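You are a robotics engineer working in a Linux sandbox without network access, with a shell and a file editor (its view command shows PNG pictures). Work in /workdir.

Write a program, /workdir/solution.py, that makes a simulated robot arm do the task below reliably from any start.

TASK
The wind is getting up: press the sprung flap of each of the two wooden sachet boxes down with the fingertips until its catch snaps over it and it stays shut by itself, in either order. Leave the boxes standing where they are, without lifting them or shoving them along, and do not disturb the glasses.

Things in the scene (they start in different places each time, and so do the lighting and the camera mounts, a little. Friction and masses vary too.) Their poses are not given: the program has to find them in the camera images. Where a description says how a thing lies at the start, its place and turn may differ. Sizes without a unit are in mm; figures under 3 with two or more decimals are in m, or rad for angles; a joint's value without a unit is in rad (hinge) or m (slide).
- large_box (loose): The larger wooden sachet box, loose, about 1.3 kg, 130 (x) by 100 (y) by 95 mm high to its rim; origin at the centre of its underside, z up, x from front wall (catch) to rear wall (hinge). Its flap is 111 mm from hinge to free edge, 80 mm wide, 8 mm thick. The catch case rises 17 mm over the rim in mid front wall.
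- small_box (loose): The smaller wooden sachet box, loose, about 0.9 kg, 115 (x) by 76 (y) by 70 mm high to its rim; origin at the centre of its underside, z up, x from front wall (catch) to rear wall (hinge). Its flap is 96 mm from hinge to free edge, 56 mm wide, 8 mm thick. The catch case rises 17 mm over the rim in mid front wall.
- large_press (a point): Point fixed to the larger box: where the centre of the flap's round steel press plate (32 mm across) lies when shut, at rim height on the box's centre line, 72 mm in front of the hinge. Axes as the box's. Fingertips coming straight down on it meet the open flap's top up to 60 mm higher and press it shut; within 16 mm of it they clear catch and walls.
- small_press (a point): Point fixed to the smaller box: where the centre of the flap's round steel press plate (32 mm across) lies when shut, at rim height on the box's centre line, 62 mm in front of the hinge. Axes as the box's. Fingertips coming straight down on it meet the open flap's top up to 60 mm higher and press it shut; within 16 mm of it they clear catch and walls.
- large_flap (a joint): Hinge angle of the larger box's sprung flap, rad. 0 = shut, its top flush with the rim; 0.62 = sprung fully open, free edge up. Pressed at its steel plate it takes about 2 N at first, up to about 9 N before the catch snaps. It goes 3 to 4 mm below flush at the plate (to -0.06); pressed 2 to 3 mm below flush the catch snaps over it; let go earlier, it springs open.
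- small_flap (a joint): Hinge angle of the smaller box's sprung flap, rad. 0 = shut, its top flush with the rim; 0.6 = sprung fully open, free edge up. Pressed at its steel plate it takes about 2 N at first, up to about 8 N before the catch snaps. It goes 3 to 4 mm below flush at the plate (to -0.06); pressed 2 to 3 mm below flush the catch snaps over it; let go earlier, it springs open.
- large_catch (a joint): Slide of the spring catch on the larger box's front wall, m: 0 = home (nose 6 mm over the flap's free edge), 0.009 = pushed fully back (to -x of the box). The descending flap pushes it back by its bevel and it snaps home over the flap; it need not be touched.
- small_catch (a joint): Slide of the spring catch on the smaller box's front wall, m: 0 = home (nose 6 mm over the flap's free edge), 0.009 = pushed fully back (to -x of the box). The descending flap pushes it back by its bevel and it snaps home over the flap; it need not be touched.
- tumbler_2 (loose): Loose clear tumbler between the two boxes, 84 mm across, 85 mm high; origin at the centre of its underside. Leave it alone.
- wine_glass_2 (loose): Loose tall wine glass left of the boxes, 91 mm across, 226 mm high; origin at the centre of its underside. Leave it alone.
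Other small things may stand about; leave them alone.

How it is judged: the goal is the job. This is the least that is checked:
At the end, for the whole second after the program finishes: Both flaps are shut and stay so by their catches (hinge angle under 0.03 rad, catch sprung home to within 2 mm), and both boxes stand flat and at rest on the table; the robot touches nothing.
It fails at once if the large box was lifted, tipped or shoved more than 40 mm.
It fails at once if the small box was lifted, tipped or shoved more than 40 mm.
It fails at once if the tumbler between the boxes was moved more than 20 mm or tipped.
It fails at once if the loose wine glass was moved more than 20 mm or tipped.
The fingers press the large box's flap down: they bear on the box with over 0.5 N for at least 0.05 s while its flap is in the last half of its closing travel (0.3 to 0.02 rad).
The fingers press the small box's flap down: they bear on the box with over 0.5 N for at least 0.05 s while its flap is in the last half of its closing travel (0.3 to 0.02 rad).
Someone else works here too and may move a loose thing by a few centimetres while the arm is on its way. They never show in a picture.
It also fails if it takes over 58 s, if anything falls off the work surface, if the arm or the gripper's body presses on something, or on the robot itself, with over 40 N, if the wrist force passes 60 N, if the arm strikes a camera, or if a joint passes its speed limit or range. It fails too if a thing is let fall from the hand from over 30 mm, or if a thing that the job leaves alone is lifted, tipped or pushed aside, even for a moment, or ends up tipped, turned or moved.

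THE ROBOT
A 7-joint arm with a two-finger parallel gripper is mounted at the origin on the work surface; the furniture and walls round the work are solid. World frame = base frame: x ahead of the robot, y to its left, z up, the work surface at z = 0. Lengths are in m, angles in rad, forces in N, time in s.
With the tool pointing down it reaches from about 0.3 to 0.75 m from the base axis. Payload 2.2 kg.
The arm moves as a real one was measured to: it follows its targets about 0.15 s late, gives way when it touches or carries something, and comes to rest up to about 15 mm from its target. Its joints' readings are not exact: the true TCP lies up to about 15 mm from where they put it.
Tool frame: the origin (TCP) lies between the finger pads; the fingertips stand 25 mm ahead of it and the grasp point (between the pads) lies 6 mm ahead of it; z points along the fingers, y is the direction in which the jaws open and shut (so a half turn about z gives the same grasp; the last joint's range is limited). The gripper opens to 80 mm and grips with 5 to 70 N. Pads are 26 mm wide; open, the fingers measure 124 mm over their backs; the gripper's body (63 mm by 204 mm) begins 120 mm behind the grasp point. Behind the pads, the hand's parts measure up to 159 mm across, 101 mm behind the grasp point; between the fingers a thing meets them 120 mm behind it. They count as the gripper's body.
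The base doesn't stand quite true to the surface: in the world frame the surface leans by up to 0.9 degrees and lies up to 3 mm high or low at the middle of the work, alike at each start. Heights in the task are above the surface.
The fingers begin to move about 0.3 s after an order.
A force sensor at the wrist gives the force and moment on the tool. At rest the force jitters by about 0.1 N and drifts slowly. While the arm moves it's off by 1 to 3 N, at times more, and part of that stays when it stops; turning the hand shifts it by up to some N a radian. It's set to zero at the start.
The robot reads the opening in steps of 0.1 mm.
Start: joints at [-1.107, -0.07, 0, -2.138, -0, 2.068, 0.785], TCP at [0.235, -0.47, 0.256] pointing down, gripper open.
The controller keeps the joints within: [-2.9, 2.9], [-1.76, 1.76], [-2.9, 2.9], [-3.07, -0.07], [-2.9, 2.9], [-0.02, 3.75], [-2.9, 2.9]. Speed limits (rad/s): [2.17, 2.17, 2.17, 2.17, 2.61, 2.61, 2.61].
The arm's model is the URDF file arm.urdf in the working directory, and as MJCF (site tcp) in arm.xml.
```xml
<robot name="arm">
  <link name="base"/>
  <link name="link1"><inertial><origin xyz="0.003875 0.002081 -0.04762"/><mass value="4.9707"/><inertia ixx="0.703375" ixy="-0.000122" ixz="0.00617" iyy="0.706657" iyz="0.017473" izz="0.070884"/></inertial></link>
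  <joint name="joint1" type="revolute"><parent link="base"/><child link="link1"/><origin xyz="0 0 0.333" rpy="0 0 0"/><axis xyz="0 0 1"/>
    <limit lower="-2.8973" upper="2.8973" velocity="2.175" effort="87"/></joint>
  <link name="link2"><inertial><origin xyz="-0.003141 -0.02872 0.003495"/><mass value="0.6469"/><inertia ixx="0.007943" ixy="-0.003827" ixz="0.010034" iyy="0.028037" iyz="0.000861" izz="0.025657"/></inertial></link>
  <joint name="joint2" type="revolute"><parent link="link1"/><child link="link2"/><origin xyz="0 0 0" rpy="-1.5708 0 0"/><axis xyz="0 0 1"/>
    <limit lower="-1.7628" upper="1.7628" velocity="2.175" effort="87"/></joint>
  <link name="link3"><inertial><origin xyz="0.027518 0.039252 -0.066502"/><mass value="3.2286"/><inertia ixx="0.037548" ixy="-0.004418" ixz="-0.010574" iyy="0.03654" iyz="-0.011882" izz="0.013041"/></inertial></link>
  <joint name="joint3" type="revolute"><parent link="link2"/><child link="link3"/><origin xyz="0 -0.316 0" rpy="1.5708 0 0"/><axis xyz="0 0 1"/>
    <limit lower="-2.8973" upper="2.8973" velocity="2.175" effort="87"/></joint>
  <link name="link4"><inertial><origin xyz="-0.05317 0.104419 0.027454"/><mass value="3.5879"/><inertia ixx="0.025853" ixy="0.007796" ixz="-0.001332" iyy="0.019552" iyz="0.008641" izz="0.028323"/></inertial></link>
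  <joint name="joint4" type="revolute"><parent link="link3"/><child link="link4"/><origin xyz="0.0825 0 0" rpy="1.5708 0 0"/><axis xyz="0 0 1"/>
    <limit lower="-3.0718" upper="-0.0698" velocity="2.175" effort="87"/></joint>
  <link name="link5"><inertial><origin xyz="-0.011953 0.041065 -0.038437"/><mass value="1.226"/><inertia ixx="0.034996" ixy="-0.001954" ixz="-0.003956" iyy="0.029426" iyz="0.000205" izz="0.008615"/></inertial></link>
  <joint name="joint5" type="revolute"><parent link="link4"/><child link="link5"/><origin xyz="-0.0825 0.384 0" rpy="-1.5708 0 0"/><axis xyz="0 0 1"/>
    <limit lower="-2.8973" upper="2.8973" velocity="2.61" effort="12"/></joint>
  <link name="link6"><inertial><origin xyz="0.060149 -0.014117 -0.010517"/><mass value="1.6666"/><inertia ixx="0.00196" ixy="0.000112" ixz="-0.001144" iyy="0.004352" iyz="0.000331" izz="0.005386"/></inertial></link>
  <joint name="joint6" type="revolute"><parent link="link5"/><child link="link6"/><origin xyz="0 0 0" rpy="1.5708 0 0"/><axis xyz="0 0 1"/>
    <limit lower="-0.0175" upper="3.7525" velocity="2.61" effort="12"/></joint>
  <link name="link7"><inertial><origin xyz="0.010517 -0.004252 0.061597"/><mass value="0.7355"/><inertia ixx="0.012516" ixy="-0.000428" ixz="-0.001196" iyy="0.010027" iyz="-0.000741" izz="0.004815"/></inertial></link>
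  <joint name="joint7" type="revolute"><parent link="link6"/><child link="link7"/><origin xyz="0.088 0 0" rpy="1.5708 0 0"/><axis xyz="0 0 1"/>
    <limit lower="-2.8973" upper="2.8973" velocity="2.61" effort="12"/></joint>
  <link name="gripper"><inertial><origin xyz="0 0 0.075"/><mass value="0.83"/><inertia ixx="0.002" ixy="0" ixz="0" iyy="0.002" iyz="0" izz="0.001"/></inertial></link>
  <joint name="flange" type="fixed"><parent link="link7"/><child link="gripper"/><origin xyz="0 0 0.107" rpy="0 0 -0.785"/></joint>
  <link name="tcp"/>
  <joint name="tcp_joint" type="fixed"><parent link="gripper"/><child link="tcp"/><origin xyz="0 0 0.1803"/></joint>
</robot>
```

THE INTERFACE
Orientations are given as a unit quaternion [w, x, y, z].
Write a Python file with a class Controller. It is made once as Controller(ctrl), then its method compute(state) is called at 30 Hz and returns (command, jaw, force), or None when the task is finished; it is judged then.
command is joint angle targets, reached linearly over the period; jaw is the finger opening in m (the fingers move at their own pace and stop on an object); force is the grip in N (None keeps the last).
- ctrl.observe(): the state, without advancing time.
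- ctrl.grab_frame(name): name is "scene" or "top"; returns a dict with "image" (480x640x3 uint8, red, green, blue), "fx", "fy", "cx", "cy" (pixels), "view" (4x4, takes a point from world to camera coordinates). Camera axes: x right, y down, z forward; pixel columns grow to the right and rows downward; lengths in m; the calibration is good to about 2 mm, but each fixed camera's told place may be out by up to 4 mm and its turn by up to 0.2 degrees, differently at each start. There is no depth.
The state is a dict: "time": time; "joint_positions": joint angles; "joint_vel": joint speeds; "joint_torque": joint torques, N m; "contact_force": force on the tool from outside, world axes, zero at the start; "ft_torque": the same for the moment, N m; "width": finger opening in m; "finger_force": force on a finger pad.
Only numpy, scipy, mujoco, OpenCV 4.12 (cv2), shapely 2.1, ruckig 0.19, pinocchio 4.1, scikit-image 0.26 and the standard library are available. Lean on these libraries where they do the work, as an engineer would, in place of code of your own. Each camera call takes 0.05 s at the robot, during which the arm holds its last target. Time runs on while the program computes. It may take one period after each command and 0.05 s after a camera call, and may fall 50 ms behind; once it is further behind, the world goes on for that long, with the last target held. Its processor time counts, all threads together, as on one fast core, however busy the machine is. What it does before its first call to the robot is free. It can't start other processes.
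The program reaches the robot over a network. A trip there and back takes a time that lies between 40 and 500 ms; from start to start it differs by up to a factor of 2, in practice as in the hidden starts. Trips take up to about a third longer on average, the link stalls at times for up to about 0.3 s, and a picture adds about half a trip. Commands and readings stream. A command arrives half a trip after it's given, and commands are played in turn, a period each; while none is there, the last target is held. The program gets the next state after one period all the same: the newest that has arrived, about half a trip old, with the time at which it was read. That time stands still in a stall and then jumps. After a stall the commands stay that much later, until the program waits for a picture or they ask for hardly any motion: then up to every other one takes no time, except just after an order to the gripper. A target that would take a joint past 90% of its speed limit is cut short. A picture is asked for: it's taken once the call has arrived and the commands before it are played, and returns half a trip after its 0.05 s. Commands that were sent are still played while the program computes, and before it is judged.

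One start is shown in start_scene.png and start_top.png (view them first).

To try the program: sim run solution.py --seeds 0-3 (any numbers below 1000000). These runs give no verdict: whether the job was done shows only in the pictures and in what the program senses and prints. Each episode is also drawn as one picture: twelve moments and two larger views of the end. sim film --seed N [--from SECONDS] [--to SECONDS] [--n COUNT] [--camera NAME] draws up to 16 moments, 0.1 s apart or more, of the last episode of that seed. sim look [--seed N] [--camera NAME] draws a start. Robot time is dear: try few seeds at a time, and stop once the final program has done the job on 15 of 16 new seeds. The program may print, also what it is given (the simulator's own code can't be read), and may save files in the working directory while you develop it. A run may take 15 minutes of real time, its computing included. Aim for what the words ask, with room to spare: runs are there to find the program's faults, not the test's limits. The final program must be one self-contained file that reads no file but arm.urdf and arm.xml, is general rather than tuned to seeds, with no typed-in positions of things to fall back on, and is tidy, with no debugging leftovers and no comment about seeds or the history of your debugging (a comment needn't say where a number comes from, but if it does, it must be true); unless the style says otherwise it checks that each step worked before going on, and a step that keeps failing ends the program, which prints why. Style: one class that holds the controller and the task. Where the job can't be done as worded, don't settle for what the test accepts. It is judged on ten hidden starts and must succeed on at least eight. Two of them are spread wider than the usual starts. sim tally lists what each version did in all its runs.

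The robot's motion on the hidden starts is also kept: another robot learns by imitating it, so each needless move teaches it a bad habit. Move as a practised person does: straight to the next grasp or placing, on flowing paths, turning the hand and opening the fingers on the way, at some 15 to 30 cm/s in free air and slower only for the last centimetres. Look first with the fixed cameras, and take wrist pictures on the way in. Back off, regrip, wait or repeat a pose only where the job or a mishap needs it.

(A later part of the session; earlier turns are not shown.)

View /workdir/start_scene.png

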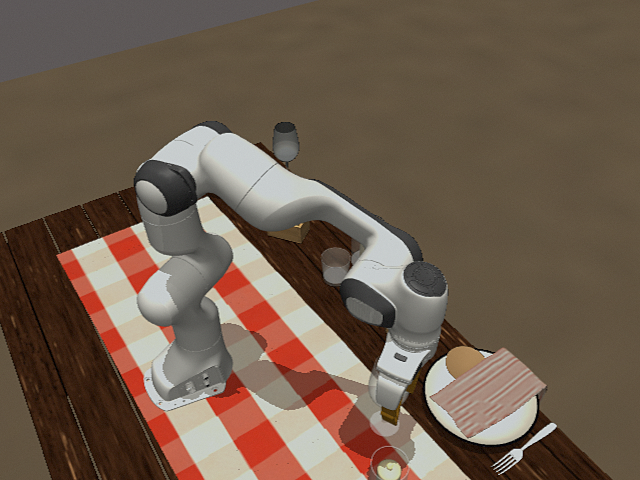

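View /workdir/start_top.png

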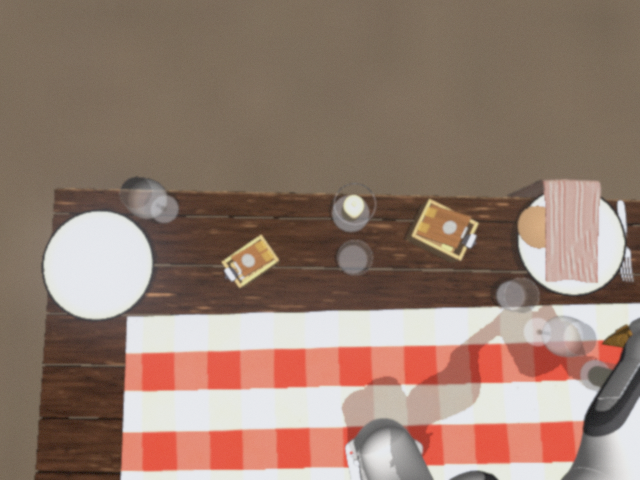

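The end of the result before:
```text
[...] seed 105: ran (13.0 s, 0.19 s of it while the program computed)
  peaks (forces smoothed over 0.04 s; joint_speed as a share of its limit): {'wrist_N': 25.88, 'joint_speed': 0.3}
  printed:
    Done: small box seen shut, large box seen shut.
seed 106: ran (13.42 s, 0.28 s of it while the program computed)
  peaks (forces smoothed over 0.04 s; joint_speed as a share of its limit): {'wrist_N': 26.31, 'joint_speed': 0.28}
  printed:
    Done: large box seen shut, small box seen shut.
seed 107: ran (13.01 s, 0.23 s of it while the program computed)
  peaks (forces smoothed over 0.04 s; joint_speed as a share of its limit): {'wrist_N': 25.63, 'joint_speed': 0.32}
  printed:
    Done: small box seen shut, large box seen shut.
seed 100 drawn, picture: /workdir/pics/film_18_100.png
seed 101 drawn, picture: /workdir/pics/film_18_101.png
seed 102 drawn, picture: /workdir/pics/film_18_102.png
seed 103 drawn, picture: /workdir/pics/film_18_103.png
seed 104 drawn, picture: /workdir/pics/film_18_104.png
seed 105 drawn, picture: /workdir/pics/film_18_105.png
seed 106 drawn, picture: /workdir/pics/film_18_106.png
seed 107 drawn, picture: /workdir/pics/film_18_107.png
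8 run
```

```bash
cd /workdir; cat > dev/chk.py <<'E'
import sys,glob,cv2,numpy as np
rows=[]
for s in range(int(sys.argv[1]),int(sys.argv[2])+1):
    im=cv2.imread(glob.glob(f'pics/film_*_{s}.png')[0]);a=cv2.imread(f'dev/first_{s}.png');a=cv2.resize(a,(600,450),interpolation=cv2.INTER_AREA)[150:340,80:600];b=im[675:1125,:600][150:340,80:600]
    g=lambda x:(lambda l:np.clip(128+150*(cv2.GaussianBlur(l,(0,0),1)-cv2.GaussianBlur(l,(0,0),4)),0,255).astype(np.uint8))(np.log(cv2.cvtColor(x,cv2.COLOR_BGR2GRAY)+20.))
    rows.append(np.hstack([a,cv2.convertScaleAbs(b,alpha=1.3),cv2.merge([g(a),g(b),g(a)])]))
cv2.imwrite('dev/m.png',np.vstack(rows))
E
for s in $(seq 100 107); do cp $(sim look --seed $s --camera top | cut -d' ' -f2) dev/first_$s.png; done; python3 dev/chk.py 100 107
```

View /workdir/dev/m.png

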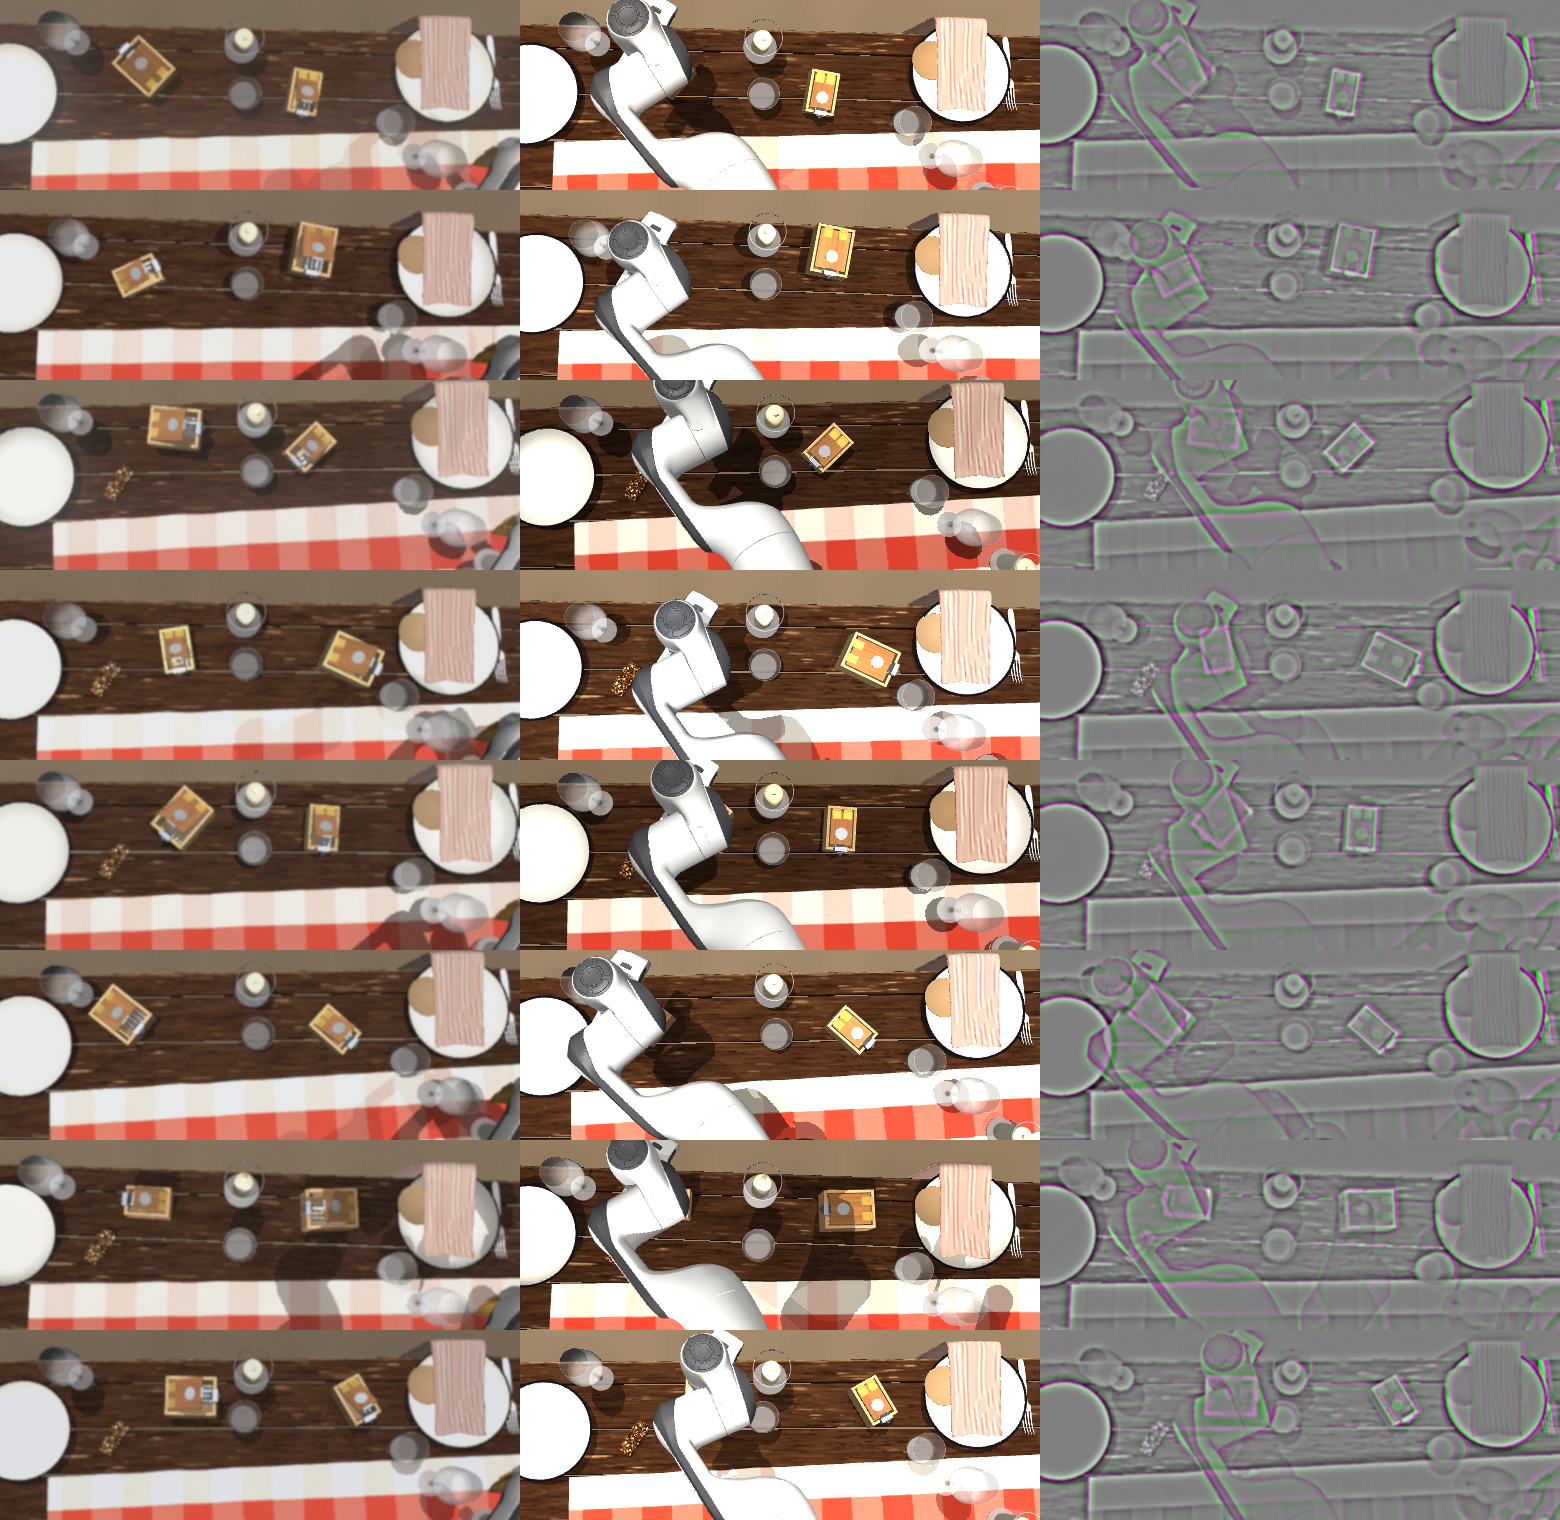

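```bash
cd /workdir; sim run solution.py --seeds 108-115 | grep -v drawn; sim film --seed 105 --from 7.5 --to 12 --n 6 --camera scene
for s in $(seq 108 115); do cp $(sim look --seed $s --camera top | cut -d' ' -f2) dev/first_$s.png; done; python3 dev/chk.py 108 115
python3 - <<'E'
import glob,cv2,numpy as np
T=[]
for s in range(100,116):
    im=cv2.imread(glob.glob(f'pics/film_*_{s}.png')[0]);a=cv2.resize(im[:225,:300],(600,450),interpolation=cv2.INTER_CUBIC)[95:345,225:295];b=im[675:1125,600:][95:345,225:405]
    T.append(cv2.convertScaleAbs(cv2.resize(np.hstack([a,b]),None,fx=1.7,fy=1.7,interpolation=cv2.INTER_CUBIC),alpha=1.5))
cv2.imwrite('dev/z.png',np.vstack([np.hstack(T[i:i+4]) for i in range(0,16,4)]))
E
```

View /workdir/dev/z.png

View /workdir/dev/m.png

```text
seed 108: ran (13.42 s, 0.23 s of it while the program computed)
  peaks (forces smoothed over 0.04 s; joint_speed as a share of its limit): {'wrist_N': 24.56, 'joint_speed': 0.32}
  printed:
    Done: small box seen shut, large box seen shut.
seed 109: ran (14.19 s, 0.35 s of it while the program computed)
  peaks (forces smoothed over 0.04 s; joint_speed as a share of its limit): {'wrist_N': 27.64, 'joint_speed': 0.3}
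  printed:
    Done: large box seen shut, small box seen shut.
seed 110: ran (13.12 s, 0.25 s of it while the program computed)
  peaks (forces smoothed over 0.04 s; joint_speed as a share of its limit): {'wrist_N': 26.16, 'joint_speed': 0.3}
  printed:
    Done: large box seen shut, small box seen shut.
seed 111: ran (13.16 s, 0.23 s of it while the program computed)
  peaks (forces smoothed over 0.04 s; joint_speed as a share of its limit): {'wrist_N': 25.54, 'joint_speed': 0.29}
  printed:
    Done: small box seen shut, large box seen shut.
seed 112: ran (12.42 s, 0.19 s of it while the program computed)
  peaks (forces smoothed over 0.04 s; joint_speed as a share of its limit): {'wrist_N': 23.35, 'joint_speed': 0.29}
  printed:
    Done: small box seen shut, large box seen shut.
seed 113: ran (12.56 s, 0.19 s of it while the program computed)
  peaks (forces smoothed over 0.04 s; joint_speed as a share of its limit): {'wrist_N': 23.76, 'joint_speed': 0.31}
  printed:
    Done: small box seen shut, large box seen shut.
seed 114: ran (12.82 s, 0.3 s of it while the program computed)
  peaks (forces smoothed over 0.04 s; joint_speed as a share of its limit): {'wrist_N': 26.13, 'joint_speed': 0.29}
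  printed:
    Done: large box seen shut, small box seen shut.
seed 115: ran (13.28 s, 0.25 s of it while the program computed)
  peaks (forces smoothed over 0.04 s; joint_speed as a share of its limit): {'wrist_N': 23.72, 'joint_speed': 0.29}
  printed:
    Done: large box seen shut, small box seen shut.
8 run
picture: /workdir/pics/part_1_105.png
```

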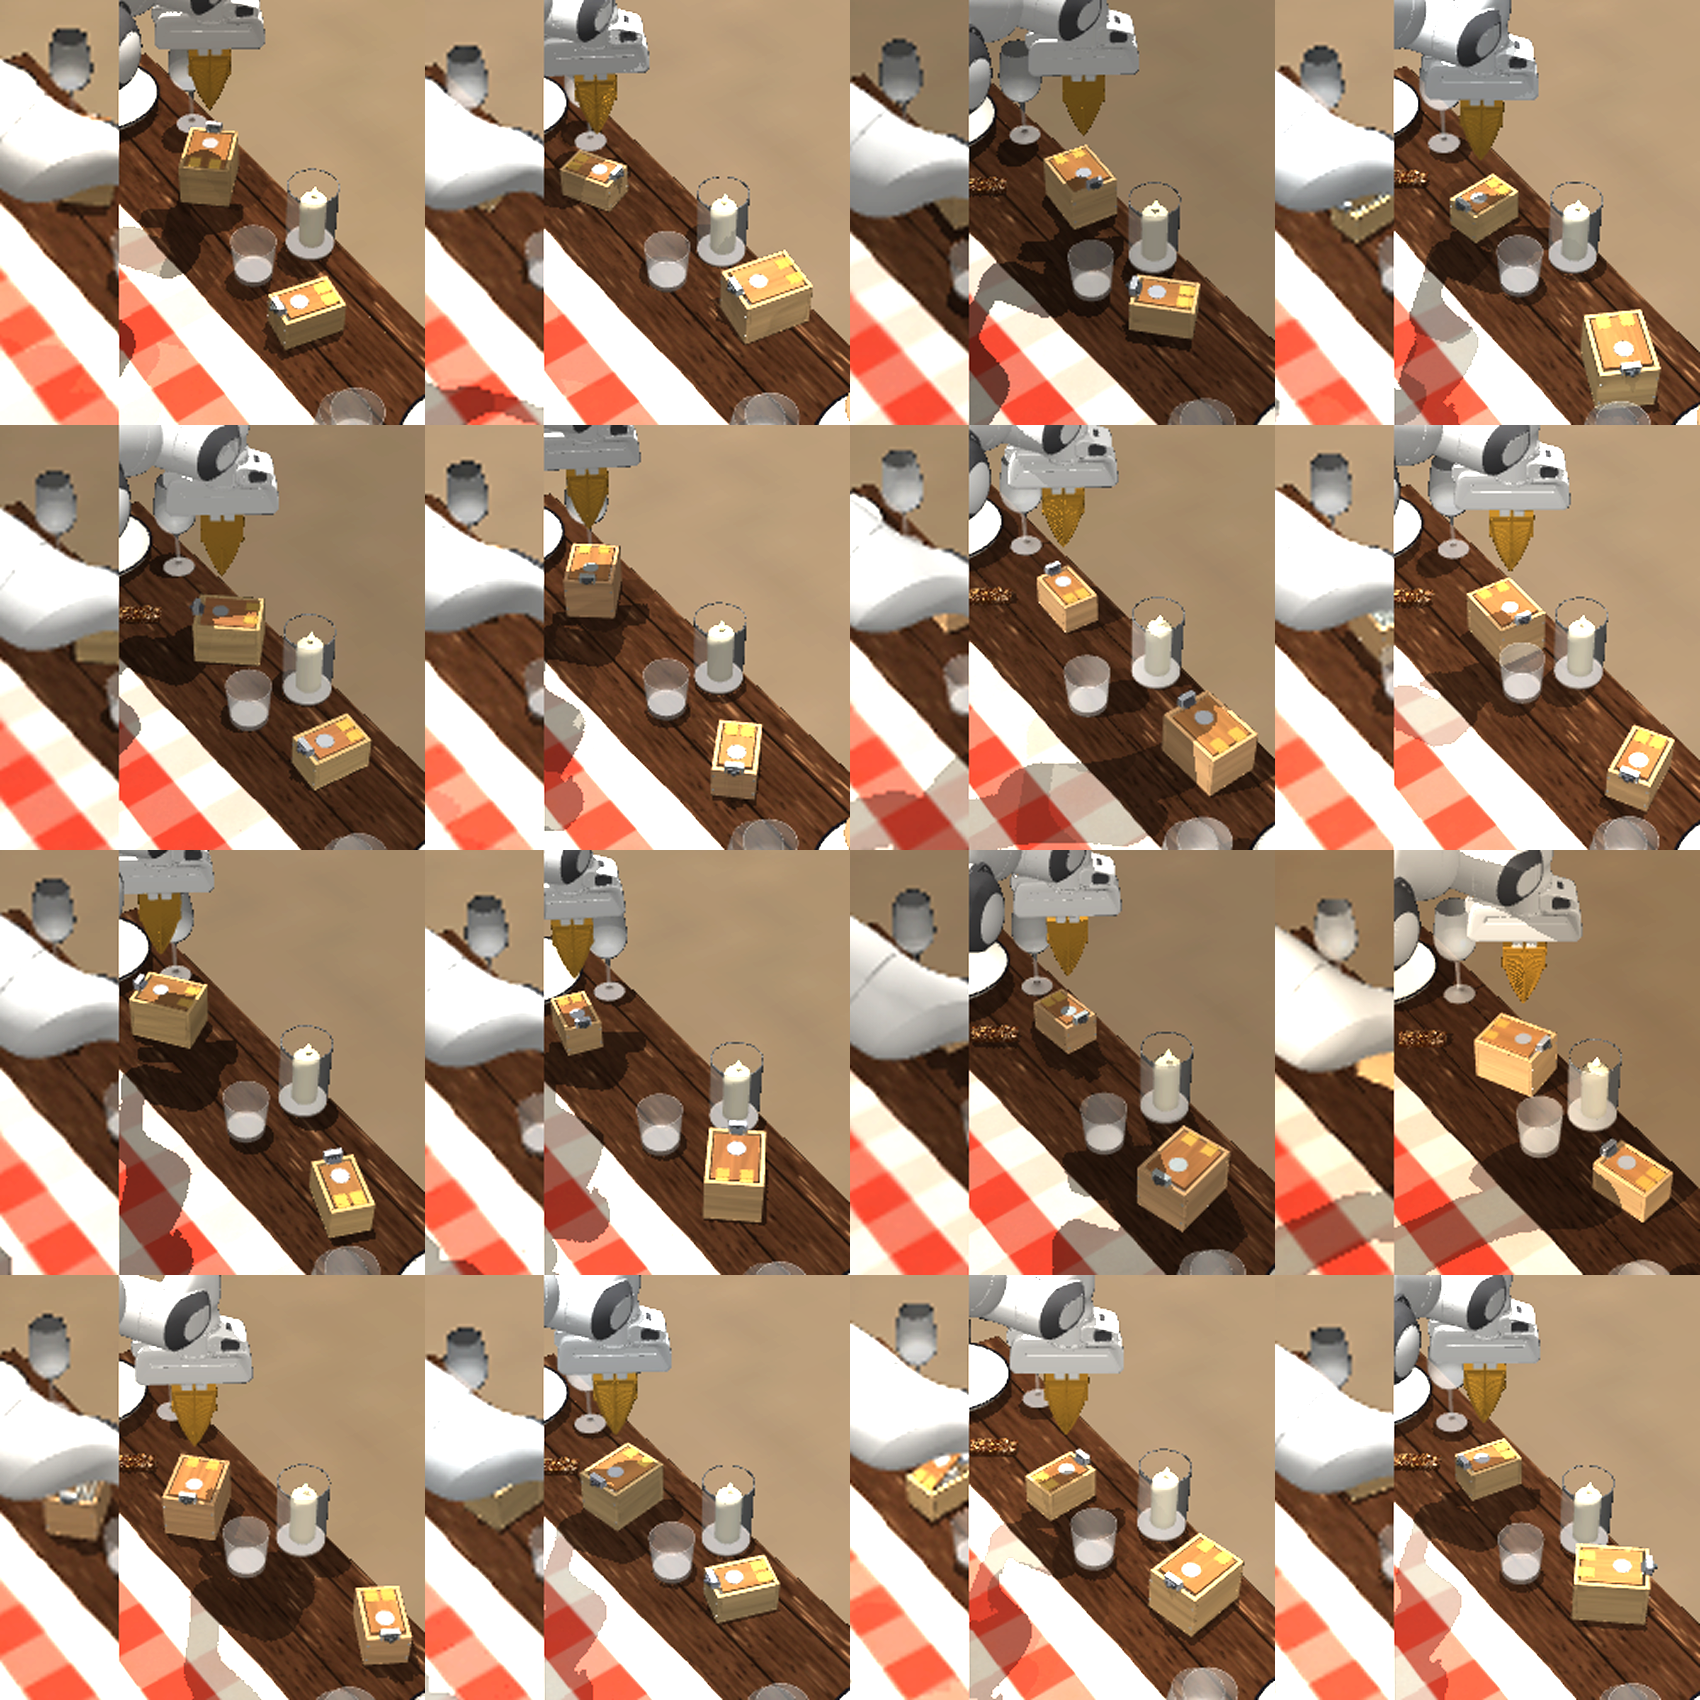

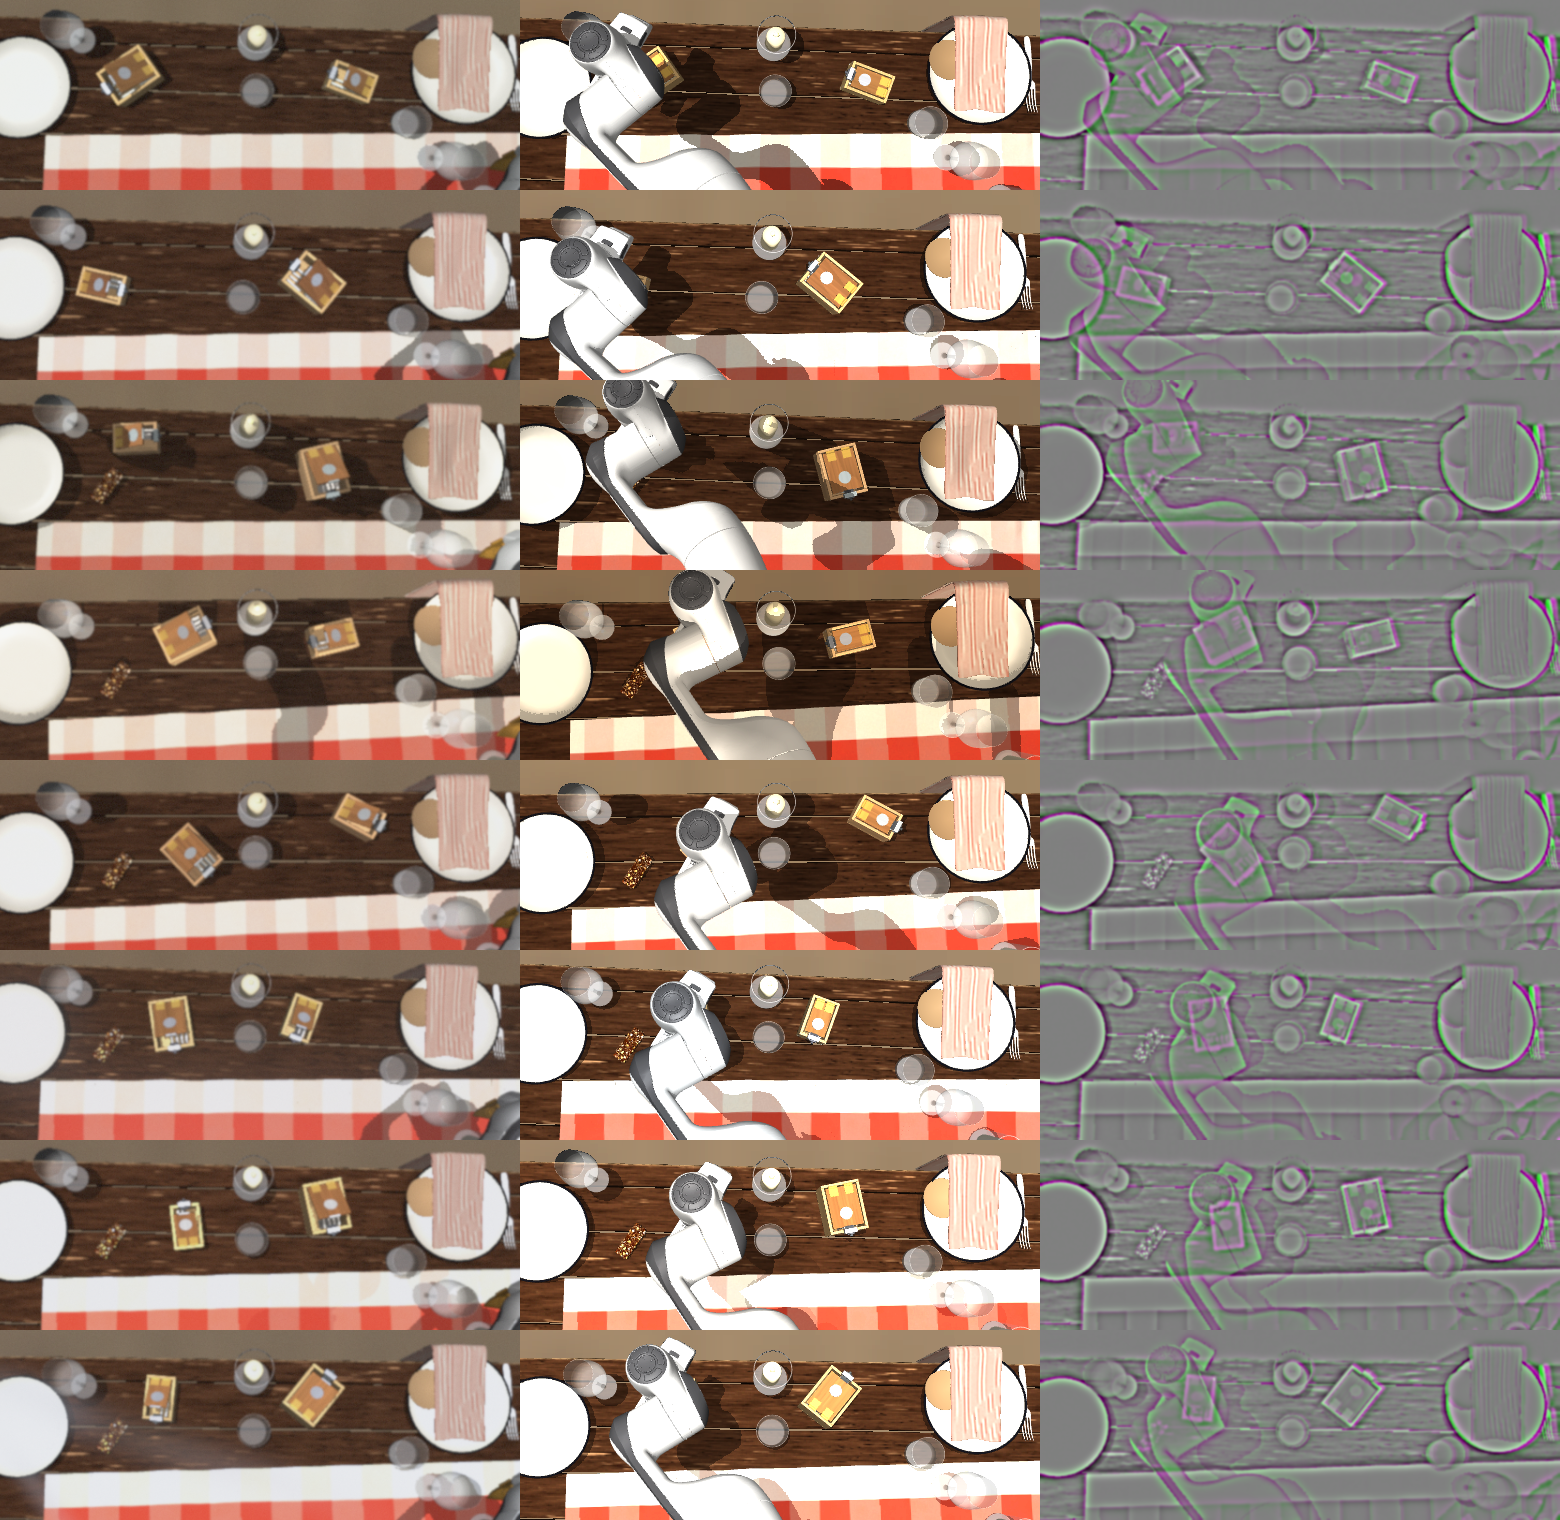

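View /workdir/pics/part_1_105.png

```bash
cd /workdir; sim tally; rm -rf __pycache__; grep -n -i "seed\|pickle\|debug" solution.py; wc -l solution.py
```

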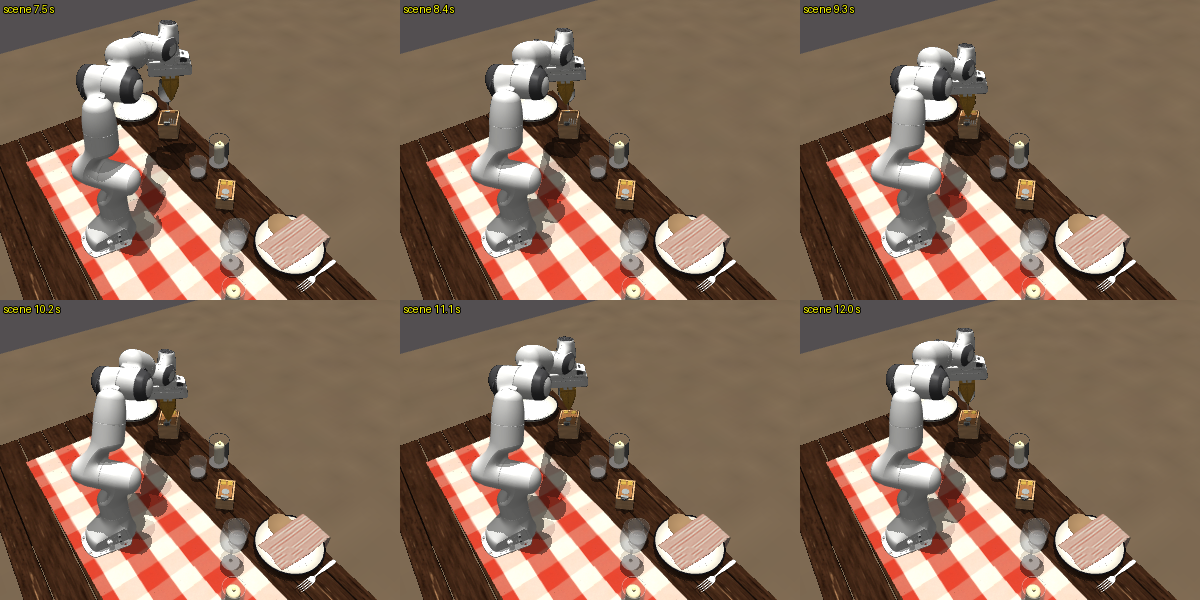

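```text
version 1, dev/probe.py: 2 runs, on seeds 0-1; peak wrist force 0 N, highest fall 0 mm, largest shift of a thing to be left alone 1 mm
version 2, dev/explore.py: 2 runs, on seeds 0-1; peak wrist force 21 N, highest fall 0 mm, largest shift of a thing to be left alone 1 mm
version 3, dev/logged.py: 4 runs, on seeds 10-13; peak wrist force 31 N, highest fall 0 mm, largest shift of a thing to be left alone 1 mm
version 4, dev/faulty.py: 2 runs, on seeds 20,23; peak wrist force 32 N, highest fall 0 mm, largest shift of a thing to be left alone 1 mm
version 5, solution.py as it stands: 16 runs, on seeds 100-115; peak wrist force 28 N, highest fall 0 mm, largest shift of a thing to be left alone 1 mm
516 solution.py
```

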